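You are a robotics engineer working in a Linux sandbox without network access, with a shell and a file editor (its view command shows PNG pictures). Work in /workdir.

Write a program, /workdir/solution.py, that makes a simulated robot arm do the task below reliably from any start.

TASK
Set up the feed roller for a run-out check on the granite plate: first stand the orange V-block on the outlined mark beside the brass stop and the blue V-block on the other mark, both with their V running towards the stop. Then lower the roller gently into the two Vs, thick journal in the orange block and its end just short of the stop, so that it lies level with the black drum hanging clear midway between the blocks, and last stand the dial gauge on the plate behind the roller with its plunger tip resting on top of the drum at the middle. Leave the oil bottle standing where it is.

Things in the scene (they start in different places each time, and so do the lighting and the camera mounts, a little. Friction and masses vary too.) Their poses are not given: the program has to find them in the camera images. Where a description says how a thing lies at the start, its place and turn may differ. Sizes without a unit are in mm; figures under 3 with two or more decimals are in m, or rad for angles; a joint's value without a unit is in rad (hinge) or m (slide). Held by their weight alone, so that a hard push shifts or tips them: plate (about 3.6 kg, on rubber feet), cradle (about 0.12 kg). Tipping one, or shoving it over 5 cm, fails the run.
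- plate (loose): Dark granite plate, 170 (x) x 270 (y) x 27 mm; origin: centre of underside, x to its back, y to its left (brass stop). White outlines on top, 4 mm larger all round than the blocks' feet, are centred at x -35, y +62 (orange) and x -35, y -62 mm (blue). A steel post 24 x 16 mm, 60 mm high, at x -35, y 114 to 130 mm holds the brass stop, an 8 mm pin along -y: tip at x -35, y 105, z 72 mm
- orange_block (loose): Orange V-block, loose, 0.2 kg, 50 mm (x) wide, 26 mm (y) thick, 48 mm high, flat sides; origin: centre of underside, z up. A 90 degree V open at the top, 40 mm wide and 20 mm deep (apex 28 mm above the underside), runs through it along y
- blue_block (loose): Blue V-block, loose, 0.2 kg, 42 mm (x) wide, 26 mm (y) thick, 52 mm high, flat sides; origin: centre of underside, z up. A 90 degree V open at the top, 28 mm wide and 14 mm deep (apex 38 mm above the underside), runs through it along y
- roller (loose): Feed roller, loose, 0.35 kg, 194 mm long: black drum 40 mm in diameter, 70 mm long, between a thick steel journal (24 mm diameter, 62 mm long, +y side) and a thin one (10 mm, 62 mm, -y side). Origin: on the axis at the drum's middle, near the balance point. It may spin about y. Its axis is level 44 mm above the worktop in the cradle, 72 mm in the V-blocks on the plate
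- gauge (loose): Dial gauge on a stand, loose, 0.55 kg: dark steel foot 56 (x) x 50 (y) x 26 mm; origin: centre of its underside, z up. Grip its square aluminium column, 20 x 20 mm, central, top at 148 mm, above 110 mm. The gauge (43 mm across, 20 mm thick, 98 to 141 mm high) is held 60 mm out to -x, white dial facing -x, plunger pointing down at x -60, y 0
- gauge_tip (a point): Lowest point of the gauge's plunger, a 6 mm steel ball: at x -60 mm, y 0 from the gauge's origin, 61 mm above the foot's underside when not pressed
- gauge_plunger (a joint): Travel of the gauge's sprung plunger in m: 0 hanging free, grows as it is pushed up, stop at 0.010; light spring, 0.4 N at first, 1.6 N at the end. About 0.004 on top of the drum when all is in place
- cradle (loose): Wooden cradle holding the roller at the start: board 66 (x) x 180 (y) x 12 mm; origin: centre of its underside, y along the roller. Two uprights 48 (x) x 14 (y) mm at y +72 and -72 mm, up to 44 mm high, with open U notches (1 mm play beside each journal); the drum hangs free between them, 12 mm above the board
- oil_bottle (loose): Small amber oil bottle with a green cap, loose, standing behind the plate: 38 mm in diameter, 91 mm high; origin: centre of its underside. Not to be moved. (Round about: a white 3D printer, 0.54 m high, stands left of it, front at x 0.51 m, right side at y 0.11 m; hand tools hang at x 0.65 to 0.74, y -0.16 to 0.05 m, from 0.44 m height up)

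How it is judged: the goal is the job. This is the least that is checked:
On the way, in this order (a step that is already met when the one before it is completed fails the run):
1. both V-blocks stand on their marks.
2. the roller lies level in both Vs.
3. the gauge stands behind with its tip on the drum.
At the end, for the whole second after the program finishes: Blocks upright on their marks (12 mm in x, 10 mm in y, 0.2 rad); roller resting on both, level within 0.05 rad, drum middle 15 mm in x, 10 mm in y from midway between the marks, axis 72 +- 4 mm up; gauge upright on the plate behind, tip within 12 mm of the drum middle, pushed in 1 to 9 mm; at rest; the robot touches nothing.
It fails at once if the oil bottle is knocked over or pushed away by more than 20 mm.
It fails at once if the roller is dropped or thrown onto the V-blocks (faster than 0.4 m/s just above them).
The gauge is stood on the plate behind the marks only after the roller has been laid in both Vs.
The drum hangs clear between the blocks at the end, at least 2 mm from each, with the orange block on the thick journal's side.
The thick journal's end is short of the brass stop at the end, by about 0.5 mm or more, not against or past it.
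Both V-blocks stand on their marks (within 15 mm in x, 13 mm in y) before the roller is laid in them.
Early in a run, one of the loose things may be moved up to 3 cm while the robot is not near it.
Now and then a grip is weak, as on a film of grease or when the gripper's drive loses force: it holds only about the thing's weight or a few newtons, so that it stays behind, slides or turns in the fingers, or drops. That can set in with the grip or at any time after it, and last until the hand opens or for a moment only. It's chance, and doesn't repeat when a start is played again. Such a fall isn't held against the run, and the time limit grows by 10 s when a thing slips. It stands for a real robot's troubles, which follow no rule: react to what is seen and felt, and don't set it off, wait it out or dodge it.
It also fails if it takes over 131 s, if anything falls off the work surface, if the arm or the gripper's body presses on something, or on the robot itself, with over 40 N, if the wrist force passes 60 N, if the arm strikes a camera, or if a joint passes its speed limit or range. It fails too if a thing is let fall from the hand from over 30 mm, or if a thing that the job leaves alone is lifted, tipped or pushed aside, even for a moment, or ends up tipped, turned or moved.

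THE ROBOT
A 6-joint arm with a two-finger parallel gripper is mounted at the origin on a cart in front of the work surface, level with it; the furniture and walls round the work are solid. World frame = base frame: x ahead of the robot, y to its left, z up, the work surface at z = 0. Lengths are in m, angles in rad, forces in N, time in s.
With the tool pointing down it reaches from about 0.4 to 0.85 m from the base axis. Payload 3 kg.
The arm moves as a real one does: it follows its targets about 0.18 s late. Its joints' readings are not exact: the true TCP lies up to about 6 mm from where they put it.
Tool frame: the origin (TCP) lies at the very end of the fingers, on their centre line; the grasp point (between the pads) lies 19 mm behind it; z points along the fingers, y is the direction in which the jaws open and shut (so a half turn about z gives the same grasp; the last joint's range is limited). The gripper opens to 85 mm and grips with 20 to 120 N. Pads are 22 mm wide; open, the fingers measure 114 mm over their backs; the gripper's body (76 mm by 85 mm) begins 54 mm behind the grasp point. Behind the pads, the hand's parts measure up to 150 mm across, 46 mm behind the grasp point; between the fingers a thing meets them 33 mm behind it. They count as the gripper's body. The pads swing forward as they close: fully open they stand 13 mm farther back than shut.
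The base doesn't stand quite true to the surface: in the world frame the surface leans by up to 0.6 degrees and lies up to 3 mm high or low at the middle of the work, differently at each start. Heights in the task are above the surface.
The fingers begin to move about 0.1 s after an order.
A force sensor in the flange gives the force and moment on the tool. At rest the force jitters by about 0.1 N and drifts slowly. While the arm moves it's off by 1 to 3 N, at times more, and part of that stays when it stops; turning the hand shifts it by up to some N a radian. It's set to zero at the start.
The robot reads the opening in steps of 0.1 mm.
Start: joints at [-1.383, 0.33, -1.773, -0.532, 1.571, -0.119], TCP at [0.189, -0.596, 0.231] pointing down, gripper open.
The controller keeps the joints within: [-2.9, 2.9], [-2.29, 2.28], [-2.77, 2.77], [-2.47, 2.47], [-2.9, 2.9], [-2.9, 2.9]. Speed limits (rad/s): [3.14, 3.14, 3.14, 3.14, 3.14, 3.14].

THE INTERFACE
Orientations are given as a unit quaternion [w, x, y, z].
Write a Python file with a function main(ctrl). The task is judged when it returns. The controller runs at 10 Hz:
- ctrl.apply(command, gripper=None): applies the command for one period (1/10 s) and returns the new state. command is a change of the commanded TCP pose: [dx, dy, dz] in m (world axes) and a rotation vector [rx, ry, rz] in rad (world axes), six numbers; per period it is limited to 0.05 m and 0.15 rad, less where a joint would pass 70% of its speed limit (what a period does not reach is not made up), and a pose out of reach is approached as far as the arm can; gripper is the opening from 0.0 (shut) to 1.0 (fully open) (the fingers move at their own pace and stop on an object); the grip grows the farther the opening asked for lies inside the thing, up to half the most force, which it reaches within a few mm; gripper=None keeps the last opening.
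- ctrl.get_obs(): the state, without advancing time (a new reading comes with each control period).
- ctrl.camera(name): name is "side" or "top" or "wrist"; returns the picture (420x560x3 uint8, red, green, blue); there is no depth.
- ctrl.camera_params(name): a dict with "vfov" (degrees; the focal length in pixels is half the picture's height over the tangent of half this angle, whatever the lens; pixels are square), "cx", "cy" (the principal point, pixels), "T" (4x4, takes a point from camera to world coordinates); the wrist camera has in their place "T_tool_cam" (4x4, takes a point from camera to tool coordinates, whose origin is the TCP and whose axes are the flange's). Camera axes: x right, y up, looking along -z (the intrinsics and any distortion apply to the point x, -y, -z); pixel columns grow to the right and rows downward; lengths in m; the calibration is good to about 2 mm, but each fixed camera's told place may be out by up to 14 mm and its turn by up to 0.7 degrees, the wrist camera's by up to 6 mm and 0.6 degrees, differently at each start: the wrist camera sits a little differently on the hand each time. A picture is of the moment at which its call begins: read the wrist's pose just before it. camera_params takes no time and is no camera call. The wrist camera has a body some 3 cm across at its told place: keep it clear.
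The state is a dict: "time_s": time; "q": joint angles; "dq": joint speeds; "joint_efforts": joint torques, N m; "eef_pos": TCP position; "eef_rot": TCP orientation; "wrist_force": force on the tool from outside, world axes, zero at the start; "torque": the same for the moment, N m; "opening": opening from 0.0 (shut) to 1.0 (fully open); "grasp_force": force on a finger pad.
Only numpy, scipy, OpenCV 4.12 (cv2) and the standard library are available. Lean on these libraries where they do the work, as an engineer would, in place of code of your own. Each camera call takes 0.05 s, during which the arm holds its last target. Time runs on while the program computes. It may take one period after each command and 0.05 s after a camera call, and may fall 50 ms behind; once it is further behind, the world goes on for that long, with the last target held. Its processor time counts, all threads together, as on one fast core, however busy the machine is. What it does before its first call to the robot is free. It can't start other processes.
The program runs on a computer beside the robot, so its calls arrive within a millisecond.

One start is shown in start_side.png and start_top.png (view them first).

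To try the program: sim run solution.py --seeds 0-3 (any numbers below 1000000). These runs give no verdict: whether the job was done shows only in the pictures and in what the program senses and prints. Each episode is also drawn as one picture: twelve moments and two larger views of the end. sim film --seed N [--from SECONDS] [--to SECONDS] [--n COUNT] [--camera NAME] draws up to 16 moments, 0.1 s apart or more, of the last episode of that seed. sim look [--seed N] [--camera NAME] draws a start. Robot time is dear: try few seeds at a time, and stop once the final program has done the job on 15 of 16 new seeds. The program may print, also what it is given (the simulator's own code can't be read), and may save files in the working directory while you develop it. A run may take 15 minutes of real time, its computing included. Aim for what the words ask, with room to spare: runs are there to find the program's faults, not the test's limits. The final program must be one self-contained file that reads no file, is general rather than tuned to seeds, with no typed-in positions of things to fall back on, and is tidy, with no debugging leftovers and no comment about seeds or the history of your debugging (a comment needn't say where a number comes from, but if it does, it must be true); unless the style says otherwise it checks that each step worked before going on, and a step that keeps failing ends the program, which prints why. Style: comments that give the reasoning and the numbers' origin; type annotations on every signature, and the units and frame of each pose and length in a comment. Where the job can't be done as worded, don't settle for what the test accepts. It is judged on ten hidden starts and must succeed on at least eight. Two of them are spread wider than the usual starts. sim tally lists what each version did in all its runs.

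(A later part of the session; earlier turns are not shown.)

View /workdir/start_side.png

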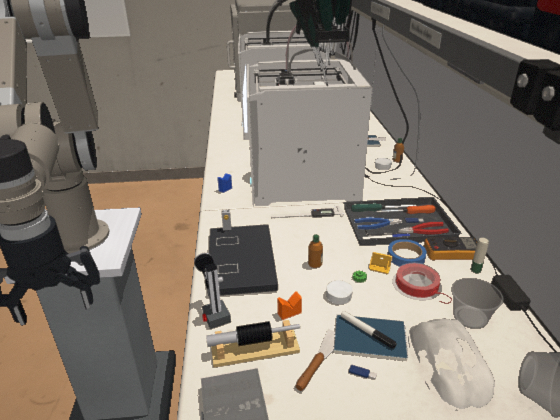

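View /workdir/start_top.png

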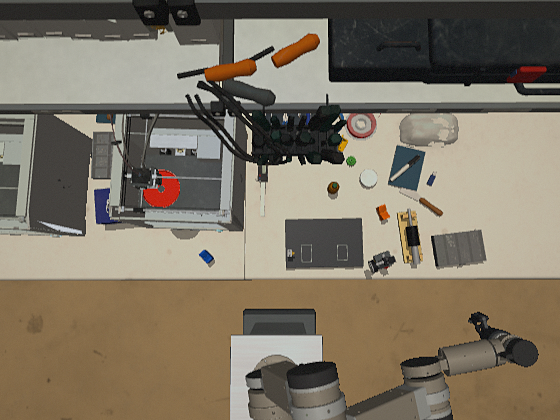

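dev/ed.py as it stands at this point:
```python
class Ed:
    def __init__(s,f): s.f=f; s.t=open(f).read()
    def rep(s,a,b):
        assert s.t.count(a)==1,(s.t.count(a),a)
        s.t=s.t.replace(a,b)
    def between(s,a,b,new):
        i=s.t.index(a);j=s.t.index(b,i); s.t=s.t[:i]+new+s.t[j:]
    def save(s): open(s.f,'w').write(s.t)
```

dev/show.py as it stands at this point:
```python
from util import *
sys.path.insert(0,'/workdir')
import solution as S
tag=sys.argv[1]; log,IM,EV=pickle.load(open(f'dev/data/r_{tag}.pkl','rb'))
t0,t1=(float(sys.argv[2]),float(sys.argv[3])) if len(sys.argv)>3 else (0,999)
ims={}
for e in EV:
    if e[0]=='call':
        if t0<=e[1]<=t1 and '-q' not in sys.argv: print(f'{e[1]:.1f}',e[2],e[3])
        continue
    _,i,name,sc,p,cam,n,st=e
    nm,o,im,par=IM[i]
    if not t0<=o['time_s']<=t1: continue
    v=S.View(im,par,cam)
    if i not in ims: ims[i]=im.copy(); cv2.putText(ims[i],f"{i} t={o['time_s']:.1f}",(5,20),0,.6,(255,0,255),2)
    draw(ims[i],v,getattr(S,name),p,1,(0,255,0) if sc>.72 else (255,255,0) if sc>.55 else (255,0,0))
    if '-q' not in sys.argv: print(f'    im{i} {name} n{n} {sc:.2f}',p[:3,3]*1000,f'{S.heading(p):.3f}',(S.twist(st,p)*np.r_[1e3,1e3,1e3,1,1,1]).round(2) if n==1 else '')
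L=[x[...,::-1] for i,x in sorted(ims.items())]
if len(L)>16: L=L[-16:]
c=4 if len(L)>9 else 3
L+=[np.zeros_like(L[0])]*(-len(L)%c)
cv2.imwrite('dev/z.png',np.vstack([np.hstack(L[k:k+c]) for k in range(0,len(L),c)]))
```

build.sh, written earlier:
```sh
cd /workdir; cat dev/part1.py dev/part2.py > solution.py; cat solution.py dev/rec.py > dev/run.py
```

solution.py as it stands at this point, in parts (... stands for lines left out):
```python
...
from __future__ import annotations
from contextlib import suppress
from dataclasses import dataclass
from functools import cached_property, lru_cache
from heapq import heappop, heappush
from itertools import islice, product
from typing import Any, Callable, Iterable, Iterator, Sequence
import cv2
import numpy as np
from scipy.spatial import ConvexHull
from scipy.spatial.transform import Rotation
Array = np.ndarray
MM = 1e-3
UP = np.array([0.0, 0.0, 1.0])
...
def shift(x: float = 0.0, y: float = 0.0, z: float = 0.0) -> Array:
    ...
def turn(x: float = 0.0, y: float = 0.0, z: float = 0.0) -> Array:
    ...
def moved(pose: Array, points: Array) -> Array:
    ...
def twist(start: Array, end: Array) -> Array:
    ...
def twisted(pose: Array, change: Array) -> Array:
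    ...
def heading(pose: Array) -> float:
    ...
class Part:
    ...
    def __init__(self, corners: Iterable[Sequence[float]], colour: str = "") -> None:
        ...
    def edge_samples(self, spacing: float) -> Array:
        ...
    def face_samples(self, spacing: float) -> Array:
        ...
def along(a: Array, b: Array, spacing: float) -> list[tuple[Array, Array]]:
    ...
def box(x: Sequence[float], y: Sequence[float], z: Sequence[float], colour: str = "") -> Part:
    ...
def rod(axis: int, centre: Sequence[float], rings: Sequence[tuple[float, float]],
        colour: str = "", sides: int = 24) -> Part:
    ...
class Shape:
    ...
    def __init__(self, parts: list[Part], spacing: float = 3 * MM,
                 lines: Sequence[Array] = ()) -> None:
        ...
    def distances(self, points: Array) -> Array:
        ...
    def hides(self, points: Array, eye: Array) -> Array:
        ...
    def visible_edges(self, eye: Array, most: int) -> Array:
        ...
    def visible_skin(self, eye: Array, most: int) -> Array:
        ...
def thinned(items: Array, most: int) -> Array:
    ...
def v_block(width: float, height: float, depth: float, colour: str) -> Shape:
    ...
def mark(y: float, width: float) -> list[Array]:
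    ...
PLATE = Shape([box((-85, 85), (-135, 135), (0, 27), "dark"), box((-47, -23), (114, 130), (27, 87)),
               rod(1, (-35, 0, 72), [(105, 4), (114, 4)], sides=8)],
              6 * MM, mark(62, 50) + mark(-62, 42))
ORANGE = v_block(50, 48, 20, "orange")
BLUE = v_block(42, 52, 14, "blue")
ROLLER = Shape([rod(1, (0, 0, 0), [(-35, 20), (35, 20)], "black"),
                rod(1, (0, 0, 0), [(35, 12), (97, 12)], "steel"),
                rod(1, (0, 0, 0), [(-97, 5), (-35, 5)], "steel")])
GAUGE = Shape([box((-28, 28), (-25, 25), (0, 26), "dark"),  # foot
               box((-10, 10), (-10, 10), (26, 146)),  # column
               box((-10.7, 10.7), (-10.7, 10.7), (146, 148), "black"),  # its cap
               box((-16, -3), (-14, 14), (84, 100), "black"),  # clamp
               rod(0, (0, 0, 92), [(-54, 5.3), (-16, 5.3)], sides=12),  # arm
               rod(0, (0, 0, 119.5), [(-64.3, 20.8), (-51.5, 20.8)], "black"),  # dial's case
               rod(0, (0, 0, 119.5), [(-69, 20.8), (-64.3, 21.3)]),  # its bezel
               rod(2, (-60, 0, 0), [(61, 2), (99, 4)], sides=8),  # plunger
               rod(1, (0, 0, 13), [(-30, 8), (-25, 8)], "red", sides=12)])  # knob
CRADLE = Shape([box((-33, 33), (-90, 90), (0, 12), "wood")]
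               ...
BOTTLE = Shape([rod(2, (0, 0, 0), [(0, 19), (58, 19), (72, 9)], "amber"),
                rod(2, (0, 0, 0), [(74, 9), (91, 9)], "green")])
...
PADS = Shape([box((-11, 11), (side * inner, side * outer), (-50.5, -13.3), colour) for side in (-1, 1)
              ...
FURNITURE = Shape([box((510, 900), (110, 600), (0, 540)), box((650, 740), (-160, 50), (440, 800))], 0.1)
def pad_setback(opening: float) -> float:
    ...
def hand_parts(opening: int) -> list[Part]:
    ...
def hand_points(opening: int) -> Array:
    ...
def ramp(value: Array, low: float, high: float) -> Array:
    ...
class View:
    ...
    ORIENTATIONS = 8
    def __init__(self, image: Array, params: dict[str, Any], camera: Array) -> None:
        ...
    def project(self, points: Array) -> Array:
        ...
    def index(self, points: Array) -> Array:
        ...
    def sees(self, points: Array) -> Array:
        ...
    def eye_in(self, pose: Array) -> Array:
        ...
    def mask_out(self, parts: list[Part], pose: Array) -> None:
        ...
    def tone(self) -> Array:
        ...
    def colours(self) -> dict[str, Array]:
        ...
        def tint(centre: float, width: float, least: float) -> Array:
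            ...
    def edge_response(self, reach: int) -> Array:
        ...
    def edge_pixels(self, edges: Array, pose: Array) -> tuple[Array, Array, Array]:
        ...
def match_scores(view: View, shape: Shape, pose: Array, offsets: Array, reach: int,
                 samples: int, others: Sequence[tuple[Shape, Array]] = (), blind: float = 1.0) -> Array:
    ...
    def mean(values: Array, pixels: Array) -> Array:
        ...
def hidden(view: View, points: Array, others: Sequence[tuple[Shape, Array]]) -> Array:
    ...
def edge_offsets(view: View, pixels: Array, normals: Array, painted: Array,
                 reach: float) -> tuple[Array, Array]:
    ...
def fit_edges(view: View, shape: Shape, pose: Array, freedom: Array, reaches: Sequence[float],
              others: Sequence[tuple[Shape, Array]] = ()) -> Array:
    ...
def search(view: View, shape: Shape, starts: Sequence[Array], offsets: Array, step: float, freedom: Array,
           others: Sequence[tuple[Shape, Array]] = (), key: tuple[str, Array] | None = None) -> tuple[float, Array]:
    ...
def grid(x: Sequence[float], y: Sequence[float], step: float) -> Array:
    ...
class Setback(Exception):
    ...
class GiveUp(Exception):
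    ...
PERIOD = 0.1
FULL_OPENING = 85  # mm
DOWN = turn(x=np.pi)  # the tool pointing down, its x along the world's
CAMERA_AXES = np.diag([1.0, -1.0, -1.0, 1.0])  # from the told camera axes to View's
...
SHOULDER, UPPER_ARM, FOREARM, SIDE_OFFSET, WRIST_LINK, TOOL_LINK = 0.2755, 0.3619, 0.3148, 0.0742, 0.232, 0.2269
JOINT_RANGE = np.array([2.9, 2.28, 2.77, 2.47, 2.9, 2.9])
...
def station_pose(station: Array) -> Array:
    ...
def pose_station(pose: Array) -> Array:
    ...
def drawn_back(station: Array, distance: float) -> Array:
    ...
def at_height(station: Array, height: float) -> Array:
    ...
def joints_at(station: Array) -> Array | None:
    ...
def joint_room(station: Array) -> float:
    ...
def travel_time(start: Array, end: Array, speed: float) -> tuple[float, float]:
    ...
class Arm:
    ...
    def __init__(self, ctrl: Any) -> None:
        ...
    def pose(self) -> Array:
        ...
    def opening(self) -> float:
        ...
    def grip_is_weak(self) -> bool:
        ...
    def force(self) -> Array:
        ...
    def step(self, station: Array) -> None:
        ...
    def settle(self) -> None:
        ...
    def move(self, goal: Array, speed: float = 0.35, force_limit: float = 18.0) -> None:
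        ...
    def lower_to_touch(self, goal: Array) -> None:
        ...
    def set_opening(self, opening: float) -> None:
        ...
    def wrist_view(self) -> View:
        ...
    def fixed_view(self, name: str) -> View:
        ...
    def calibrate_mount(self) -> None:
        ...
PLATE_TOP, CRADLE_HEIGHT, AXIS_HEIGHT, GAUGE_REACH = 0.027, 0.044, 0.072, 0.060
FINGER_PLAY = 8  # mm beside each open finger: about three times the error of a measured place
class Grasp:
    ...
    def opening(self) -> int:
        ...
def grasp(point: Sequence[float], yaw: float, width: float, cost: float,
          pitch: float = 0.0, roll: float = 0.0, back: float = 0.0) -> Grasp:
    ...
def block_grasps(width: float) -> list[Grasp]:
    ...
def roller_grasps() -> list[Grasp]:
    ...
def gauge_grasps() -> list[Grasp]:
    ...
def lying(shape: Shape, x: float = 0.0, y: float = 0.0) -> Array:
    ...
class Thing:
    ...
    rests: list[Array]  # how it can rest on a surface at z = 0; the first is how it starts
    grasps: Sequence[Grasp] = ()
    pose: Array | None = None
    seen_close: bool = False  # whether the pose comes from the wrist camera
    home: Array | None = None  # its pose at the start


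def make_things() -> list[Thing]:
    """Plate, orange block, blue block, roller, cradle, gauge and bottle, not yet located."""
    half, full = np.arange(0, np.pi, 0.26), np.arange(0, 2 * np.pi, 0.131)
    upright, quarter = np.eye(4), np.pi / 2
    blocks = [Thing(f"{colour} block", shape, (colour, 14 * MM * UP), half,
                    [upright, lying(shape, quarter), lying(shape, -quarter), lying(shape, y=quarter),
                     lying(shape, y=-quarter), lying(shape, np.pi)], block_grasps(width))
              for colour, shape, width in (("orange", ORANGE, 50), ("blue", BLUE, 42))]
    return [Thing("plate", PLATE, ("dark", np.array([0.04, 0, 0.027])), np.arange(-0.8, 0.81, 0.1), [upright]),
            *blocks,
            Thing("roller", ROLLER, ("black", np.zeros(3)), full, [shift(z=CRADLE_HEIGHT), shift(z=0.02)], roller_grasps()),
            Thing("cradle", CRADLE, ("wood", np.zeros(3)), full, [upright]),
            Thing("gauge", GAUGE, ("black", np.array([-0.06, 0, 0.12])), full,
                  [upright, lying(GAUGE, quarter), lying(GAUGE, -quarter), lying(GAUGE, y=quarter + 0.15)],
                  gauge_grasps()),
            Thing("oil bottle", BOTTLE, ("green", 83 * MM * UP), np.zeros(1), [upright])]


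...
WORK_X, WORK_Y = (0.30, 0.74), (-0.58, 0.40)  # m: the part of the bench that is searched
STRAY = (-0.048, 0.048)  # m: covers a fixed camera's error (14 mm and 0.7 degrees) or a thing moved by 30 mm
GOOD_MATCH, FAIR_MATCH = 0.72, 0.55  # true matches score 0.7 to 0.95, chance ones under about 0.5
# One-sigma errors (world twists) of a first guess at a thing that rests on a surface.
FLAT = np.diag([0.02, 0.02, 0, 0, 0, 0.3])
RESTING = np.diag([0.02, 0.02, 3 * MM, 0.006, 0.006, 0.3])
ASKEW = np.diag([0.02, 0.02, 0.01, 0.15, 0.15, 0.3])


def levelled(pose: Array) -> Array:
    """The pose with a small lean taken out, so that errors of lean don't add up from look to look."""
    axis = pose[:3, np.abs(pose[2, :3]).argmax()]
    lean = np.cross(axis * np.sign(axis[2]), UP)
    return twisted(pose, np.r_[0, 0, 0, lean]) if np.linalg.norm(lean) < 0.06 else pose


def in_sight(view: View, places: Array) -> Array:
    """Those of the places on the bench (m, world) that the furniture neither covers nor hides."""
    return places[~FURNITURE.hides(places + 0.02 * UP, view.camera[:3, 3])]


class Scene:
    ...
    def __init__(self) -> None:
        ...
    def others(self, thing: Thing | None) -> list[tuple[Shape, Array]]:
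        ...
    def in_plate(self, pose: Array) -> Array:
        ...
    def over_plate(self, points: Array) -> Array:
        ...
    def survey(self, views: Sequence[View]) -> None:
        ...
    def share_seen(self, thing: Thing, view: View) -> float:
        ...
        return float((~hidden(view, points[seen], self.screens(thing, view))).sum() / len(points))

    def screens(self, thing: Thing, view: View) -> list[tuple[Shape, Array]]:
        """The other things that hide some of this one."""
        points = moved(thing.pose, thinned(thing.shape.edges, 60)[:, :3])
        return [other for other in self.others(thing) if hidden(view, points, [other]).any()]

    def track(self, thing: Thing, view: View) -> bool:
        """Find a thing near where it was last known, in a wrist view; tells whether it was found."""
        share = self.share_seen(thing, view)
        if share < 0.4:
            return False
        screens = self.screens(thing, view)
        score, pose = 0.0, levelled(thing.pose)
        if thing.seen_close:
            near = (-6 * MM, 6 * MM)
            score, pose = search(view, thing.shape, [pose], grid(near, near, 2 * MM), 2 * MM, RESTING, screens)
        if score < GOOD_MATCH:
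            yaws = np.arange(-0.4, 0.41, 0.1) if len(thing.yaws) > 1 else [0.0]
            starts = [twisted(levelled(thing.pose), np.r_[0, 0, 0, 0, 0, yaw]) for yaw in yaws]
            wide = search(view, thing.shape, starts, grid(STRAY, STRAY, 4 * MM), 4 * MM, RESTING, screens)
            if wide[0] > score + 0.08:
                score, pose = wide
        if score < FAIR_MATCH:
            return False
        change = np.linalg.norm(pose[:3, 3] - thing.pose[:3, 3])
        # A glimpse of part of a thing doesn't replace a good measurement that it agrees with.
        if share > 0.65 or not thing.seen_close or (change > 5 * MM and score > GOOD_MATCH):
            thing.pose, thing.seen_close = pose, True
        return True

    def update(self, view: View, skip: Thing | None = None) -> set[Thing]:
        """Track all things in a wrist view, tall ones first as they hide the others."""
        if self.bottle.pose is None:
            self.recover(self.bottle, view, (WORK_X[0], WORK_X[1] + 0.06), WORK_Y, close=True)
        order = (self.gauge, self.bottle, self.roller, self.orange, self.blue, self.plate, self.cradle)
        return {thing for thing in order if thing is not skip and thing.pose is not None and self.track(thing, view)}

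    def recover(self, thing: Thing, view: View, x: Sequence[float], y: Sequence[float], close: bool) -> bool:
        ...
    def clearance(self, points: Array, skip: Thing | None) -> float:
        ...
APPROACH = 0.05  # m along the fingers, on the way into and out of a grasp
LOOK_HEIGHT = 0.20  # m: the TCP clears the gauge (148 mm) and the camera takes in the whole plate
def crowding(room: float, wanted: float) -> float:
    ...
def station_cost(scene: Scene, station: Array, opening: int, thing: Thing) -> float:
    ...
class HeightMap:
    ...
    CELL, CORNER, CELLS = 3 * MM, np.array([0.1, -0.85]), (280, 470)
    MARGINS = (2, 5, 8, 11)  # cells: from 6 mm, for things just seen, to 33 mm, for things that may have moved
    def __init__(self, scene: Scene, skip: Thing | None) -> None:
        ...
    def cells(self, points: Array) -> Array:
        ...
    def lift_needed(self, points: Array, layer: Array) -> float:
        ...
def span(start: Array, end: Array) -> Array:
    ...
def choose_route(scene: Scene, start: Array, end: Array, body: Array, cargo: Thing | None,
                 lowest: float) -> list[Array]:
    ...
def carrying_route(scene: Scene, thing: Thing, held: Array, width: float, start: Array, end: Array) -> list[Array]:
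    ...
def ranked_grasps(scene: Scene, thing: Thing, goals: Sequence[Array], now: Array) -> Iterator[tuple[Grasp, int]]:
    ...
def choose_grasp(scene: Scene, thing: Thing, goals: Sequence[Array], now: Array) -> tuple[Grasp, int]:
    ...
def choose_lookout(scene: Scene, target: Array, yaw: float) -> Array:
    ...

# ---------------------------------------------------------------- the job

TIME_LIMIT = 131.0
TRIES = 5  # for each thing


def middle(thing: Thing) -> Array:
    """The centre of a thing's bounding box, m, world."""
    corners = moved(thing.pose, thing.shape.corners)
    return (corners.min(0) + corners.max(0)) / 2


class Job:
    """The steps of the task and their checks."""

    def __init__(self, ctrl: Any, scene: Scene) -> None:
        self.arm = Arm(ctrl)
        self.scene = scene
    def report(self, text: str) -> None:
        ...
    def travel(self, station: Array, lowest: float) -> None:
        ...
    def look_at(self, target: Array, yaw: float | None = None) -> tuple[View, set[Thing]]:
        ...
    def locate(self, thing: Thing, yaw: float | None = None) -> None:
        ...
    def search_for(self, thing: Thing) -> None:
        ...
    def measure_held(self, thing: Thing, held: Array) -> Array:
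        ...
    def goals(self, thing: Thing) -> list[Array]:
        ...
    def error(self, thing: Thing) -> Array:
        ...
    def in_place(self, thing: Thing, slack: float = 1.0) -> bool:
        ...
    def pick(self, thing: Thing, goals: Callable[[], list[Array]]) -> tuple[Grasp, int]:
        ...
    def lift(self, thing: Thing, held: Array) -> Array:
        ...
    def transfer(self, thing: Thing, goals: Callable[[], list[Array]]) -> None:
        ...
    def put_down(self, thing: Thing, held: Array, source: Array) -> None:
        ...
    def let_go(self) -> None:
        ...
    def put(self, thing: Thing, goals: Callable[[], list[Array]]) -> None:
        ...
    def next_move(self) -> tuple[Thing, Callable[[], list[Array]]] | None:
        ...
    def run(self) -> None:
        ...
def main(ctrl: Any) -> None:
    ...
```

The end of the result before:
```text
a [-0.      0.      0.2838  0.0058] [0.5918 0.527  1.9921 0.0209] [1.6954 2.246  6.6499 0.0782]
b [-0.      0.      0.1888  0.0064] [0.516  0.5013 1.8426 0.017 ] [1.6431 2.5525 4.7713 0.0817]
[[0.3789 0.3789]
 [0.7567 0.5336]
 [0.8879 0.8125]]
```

```bash
cd /workdir; python3 - <<'E'
import sys;sys.path.insert(0,'dev')
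from ed import Ed
e=Ed('dev/part2.py')
e.between('def levelled','def in_sight','')
e.between('    def track(','    def update','''    def seated(self, thing: Thing) -> tuple[Array, Array]:
        """The thing's pose with a small lean and a small gap to the bench or the plate taken out,
        so that errors don't add up from look to look, and how far that pose may be off."""
        pose = thing.pose
        axis = pose[:3, np.abs(pose[2, :3]).argmax()]
        lean = np.cross(axis * np.sign(axis[2]), UP)
        if np.linalg.norm(lean) < 0.06:
            pose = twisted(pose, np.r_[0, 0, 0, lean])
        on_plate = thing is not self.plate and self.over_plate(middle(thing)[None])[0]
        gap = moved(pose, thing.shape.corners)[:, 2].min() - self.plate.pose[2, 3] - PLATE_TOP * on_plate
        if thing is self.plate or abs(gap) > 8 * MM:
            return pose, RESTING
        return shift(z=-gap) @ pose, ON_PLATE if on_plate else RESTING

    def track(self, thing: Thing, view: View) -> bool:
        """Find a thing near where it was last known, in a wrist view; tells whether it was found."""
        share = self.share_seen(thing, view)
        if share < 0.4:
            return False
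        screens = self.screens(thing, view)
        guess, freedom = self.seated(thing)
        score, pose = 0.0, guess
        if thing.seen_close:
            near = (-6 * MM, 6 * MM)
            score, pose = search(view, thing.shape, [guess], grid(near, near, 2 * MM), 2 * MM, freedom, screens)
        if score < GOOD_MATCH:
            yaws = np.arange(-0.4, 0.41, 0.1) if len(thing.yaws) > 1 else [0.0]
            starts = [twisted(guess, np.r_[0, 0, 0, 0, 0, yaw]) for yaw in yaws]
            wide = search(view, thing.shape, starts, grid(STRAY, STRAY, 4 * MM), 4 * MM, freedom, screens)
            if wide[0] > score + 0.08:
                score, pose = wide
        if score < FAIR_MATCH:
            return False
        change = np.linalg.norm(pose[:3, 3] - thing.pose[:3, 3])
        # A glimpse of part of a thing doesn't replace a good measurement that it agrees with.
        if share > 0.65 or not thing.seen_close or (change > 5 * MM and score > GOOD_MATCH):
            thing.pose, thing.seen_close = pose, True
        return True

''')
e.rep('ASKEW = ','ON_PLATE = np.diag([0.02, 0.02, 1 * MM, 0.006, 0.006, 0.3])\nASKEW = ')
e.between('def middle(','class Job','')
e.rep('def make_things','''def middle(thing: Thing) -> Array:
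    """The centre of a thing's bounding box, m, world."""
    corners = moved(thing.pose, thing.shape.corners)
    return (corners.min(0) + corners.max(0)) / 2


def make_things''')
e.save()
E
cat > dev/inj_drop.py <<'E'

# ======== fault injection: open the fingers in mid-carry, once for each named thing
_TODO=set(WHICH); _cr=carrying_route; _tr=Job.transfer; _st=Arm.step; _ST={}
def _transfer(self,thing,goals):
    _ST.clear(); _ST.update(name=thing.name,n=0,p0=None); return _tr(self,thing,goals)
def _step(self,station):
    if self.held_width is not None and _ST.get('name') in _TODO:
        if _ST['p0'] is None: _ST['p0']=station[:2].copy()
        if np.linalg.norm(station[:2]-_ST['p0'])>DIST:
            _TODO.discard(_ST['name']); print('INJECT drop',self.state['time_s'],station[:3])
            for g in (1,1,1):
                self.opening_order=self.held_width+8; _st(self,station)
            self.opening_order=0
    return _st(self,station)
Job.transfer=_transfer; Arm.step=_step
E
sh dev/build.sh; (cat dev/run.py; echo 'WHICH=["orange block","blue block"];DIST=0.09'; cat dev/inj_drop.py) > dev/run_i.py; sim run dev/run_i.py --seeds 15-17
```

```text
seed 15: ran (68.85 s, 15.6 s of it while the program computed)
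  peaks (forces smoothed over 0.04 s; joint_speed as a share of its limit): {'wrist_N': 23.67, 'joint_speed': 0.51}
  printed:
    INJECT drop 17.0333 [ 0.40903214 -0.20147148  0.07072494]
     17.6 s  orange block: it slipped out of the fingers
     21.3 s  orange block is off its place by x -21.1, y -167.7, z -2.2 mm, lean 0.005, turn 1.417 rad
     34.4 s  orange block is off its place by x 0.4, y -1.8, z 0.8 mm, lean 0.002, turn 0.001 rad
     38.9 s  blue block: no grasp has room
     43.1 s  blue block is off its place by x -35.1, y 407.4, z -27.3 mm, lean 0.001, turn -1.026 rad
     45.0 s  blue block: no grasp has room
     48.0 s  blue block is off its place by x -36.3, y 407.7, z -26.4 mm, lean 0.002, turn -1.045 rad
     49.9 s  blue block: no grasp has room
     54.4 s  blue block is off its place by x -36.4, y 407.8, z -26.3 mm, lean 0.002, turn -1.044 rad
     56.4 s  blue block: no grasp has room
     60.9 s  blue block is off its place by x -36.4, y 407.8, z -26.4 mm, lean 0.001, turn -1.043 rad
     62.8 s  blue block: no grasp has room
     67.4 s  blue block is off its place by x -36.4, y 407.8, z -26.4 mm, lean 0.002, turn -1.044 rad
    stopped: the blue block is not in place after 5 tries
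    tag dabf6
seed 16: ran (26.55 s, 3.75 s of it while the program computed)
  peaks (forces smoothed over 0.04 s; joint_speed as a share of its limit): {'wrist_N': 7.42, 'joint_speed': 0.52}
  printed:
    INJECT drop 13.075 [ 0.54575745 -0.2487511   0.10359858]
     13.7 s  orange block: it slipped out of the fingers
     16.4 s  orange block is off its place by x 61.4, y -213.2, z 27.7 mm, lean 3.041, turn 0.022 rad
     17.6 s  orange block: no grasp has room
     18.8 s  orange block is off its place by x 61.8, y -204.7, z 21.7 mm, lean 3.140, turn 0.028 rad
     19.9 s  orange block: no grasp has room
     20.9 s  orange block is off its place by x 61.4, y -204.0, z 24.3 mm, lean 3.049, turn -0.012 rad
     22.0 s  orange block: no grasp has room
     22.9 s  orange block is off its place by x 61.6, y -205.3, z 21.6 mm, lean 3.140, turn 0.016 rad
     24.0 s  orange block: no grasp has room
     24.9 s  orange block is off its place by x 61.7, y -205.2, z 21.4 mm, lean 3.140, turn 0.037 rad
    stopped: the orange block is not in place after 5 tries
    tag 34c4c
seed 17: ran (82.31 s, 4.51 s of it while the program computed)
  peaks (forces smoothed over 0.04 s; joint_speed as a share of its limit): {'wrist_N': 10.45, 'joint_speed': 0.56}
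  printed:
    INJECT drop 14.6 [ 0.58325919 -0.26380402  0.05961215]
     15.2 s  orange block: it slipped out of the fingers
     18.0 s  orange block is off its place by x 138.2, y -245.7, z -28.1 mm, lean 0.001, turn 0.694 rad
     30.2 s  orange block is off its place by x -0.4, y -3.0, z 0.1 mm, lean 0.002, turn 0.000 rad
    INJECT drop 38.0 [0.3936519  0.11787888 0.1055722 ]
     38.6 s  blue block: it slipped out of the fingers
     41.3 s  blue block is off its place by x -72.6, y 258.1, z -26.4 mm, lean 0.004, turn -0.706 rad
     53.9 s  blue block is off its place by x 1.3, y 0.1, z 0.9 mm, lean 0.004, turn 0.013 rad
     67.8 s  roller is off its place by x 0.0, y -2.2, z 0.0 mm, lean 0.001, turn -0.000 rad
     80.9 s  gauge is off its place by x -0.4, y 0.2, z 0.1 mm, lean 0.004, turn -0.001 rad
     80.9 s  done: blocks, roller and gauge are in place
    tag 4119f
seed 15 drawn, picture: /workdir/pics/film_22_15.png
seed 16 drawn, picture: /workdir/pics/film_22_16.png
seed 17 drawn, picture: /workdir/pics/film_22_17.png
3 run
```

```bash
cd /workdir; python3 dev/show.py dabf6 36 44; cp dev/z.png dev/z1.png;  python3 dev/show.py 34c4c 10 19; python3 -c "
import cv2,numpy as np
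cv2.imwrite('dev/z.png',np.vstack([cv2.imread('dev/z1.png')[:420],cv2.imread('dev/z.png')]))"
```

View /workdir/dev/z.png

```text
    im13 BLUE n9 0.89 [455.9478 242.7402  -1.3052] 1.984 
38.9 search_for ['blue block']
41.6 look_at ['']
    im14 BLUE n13 0.89 [455.8375 242.5229  -1.2151] 1.989 
43.1 pick ['blue block']
43.1 look_at ['']
11.7 measure_held ['orange block']
    im6 ORANGE n1 0.80 [ 566.0287 -353.1132   16.5345] -0.146 [-0.2  -1.12  0.25 -0.02  0.   -0.  ]
    im6 ORANGE n1 0.79 [ 565.9425 -353.289    15.7374] -0.146 [-0.29 -1.29 -0.55 -0.   -0.   -0.  ]
    im6 BOTTLE n1 0.00 [0. 0. 0.] -0.000 [0. 0. 0. 0. 0. 0.]
    im6 ROLLER n1 0.85 [ 528.9442 -298.2629   49.949 ] 1.537 [-0.56  1.06  1.26 -0.    0.   -0.  ]
    im6 CRADLE n1 0.86 [ 529.09   -298.5258    5.5027] 1.539 [-0.93  1.42  0.36  0.   -0.    0.  ]
13.7 let_go []
14.8 search_for ['orange block']
15.4 look_at ['']
    im7 BOTTLE n1 0.00 [0. 0. 0.] -0.000 [0. 0. 0. 0. 0. 0.]
    im7 ROLLER n1 0.93 [ 530.652 -300.271   49.885] 1.528 [ 1.71 -2.01 -0.06  0.   -0.   -0.01]
    im7 BLUE n1 0.85 [ 673.391  -241.296     5.6401] 2.730 [-0.51 -4.13  0.5  -0.   -0.    0.  ]
    im7 PLATE n1 0.83 [532.2995 -95.5664   4.618 ] -0.079 [-0.03 -1.06 -0.52  0.   -0.    0.  ]
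    im7 CRADLE n1 0.85 [ 531.0541 -300.0573    5.7619] 1.533 [ 1.04 -0.11  0.62 -0.   -0.   -0.  ]
    im7 ORANGE n13 0.67 [ 547.5585 -239.3125    5.336 ] 3.091 
    im7 ORANGE n13 0.62 [ 546.3036 -273.8496   17.7725] -1.036 
    im7 ORANGE n13 0.64 [ 546.6927 -273.4035   18.3591] 1.925 
    im7 ORANGE n13 0.62 [ 572.1486 -245.4538   30.4154] 3.068 
    im7 ORANGE n13 0.68 [ 571.7082 -250.6819   30.4423] -0.179 
    im7 ORANGE n13 0.69 [ 547.226  -244.0664   53.734 ] 3.076 
    im7 ORANGE n1 0.81 [ 546.6199 -247.365    59.9002] 3.084 [-0.61 -3.3   6.17  0.08 -0.06  0.01]
    im7 BOTTLE n1 0.00 [0. 0. 0.] -0.000 [0. 0. 0. 0. 0. 0.]
    im7 ROLLER n1 0.93 [ 530.654  -300.2724   49.8868] 1.528 [ 0. -0.  0.  0. -0. -0.]
    im7 BLUE n1 0.85 [ 673.39   -241.2943    5.6447] 2.730 [-0.   0.   0.5 -0.  -0.   0. ]
    im7 PLATE n1 0.83 [532.2995 -95.5664   4.618 ] -0.079 [-0.03 -1.06 -0.52  0.   -0.    0.  ]
    im7 CRADLE n1 0.89 [ 531.0633 -300.0437    5.7689] 1.533 [ 0.01  0.01  0.63 -0.   -0.   -0.  ]
16.4 pick ['orange block']
16.4 look_at ['']
    im8 BOTTLE n1 0.00 [0. 0. 0.] -0.000 [0. 0. 0. 0. 0. 0.]
    im8 ROLLER n1 0.95 [ 530.4196 -300.0252   49.9169] 1.528 [-0.23  0.25  0.03 -0.   -0.    0.  ]
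    im8 ORANGE n1 0.85 [ 546.7827 -241.1695   55.8157] 3.079 [ 0.16  6.2   0.53  0.    0.   -0.  ]
    im8 BLUE n1 0.77 [ 673.1016 -241.104     5.7622] 2.731 [-0.29  0.19  0.62 -0.   -0.    0.  ]
    im8 CRADLE n1 0.85 [ 530.7563 -299.936     5.6587] 1.535 [-0.31  0.11  0.52 -0.   -0.    0.  ]
17.6 search_for ['orange block']
18.1 look_at ['']
    im9 BOTTLE n1 0.00 [0. 0. 0.] -0.000 [0. 0. 0. 0. 0. 0.]
    im9 ROLLER n1 0.94 [ 530.5496 -300.0937   49.9613] 1.529 [ 0.13 -0.07  0.04 -0.   -0.    0.  ]
    im9 BLUE n1 0.83 [ 673.2391 -241.1766    5.7538] 2.731 [ 0.14 -0.07  0.61 -0.   -0.   -0.  ]
    im9 PLATE n1 0.83 [532.1264 -95.4307   4.6606] -0.079 [-0.21 -0.92 -0.48  0.   -0.    0.  ]
    im9 CRADLE n1 0.85 [ 530.9251 -299.9463    5.5518] 1.533 [ 0.17 -0.01  0.41 -0.   -0.   -0.  ]
    im9 ORANGE n13 0.68 [ 547.6593 -238.4828    5.658 ] 3.082 
    im9 ORANGE n13 0.59 [ 540.0811 -267.9272   17.9237] 1.201 
    im9 ORANGE n13 0.60 [ 549.561  -226.6806   17.4903] -1.499 
    im9 ORANGE n13 0.69 [ 571.253  -250.3146   30.502 ] 2.958 
    im9 ORANGE n13 0.68 [ 571.4953 -250.0699   30.5208] -0.174 
    im9 ORANGE n13 0.71 [ 547.6491 -238.8437   53.9232] 3.090 
    im9 ORANGE n1 0.76 [ 547.316  -238.7791   56.6441] 3.049 [-0.33  0.06  2.72 -0.07 -0.02 -0.04]
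    im9 BOTTLE n1 0.00 [0. 0. 0.] -0.000 [0. 0. 0. 0. 0. 0.]
    im9 ROLLER n1 0.94 [ 530.5509 -300.0903   49.9712] 1.529 [ 0.    0.    0.01 -0.   -0.    0.  ]
    im9 BLUE n1 0.83 [ 673.2428 -241.1775    5.7464] 2.731 [ 0.   -0.    0.61 -0.   -0.    0.  ]
    im9 CRADLE n1 0.85 [ 530.9195 -299.9345    5.5619] 1.533 [-0.01  0.01  0.42 -0.   -0.   -0.  ]
18.8 pick ['orange block']
18.8 look_at ['']
```

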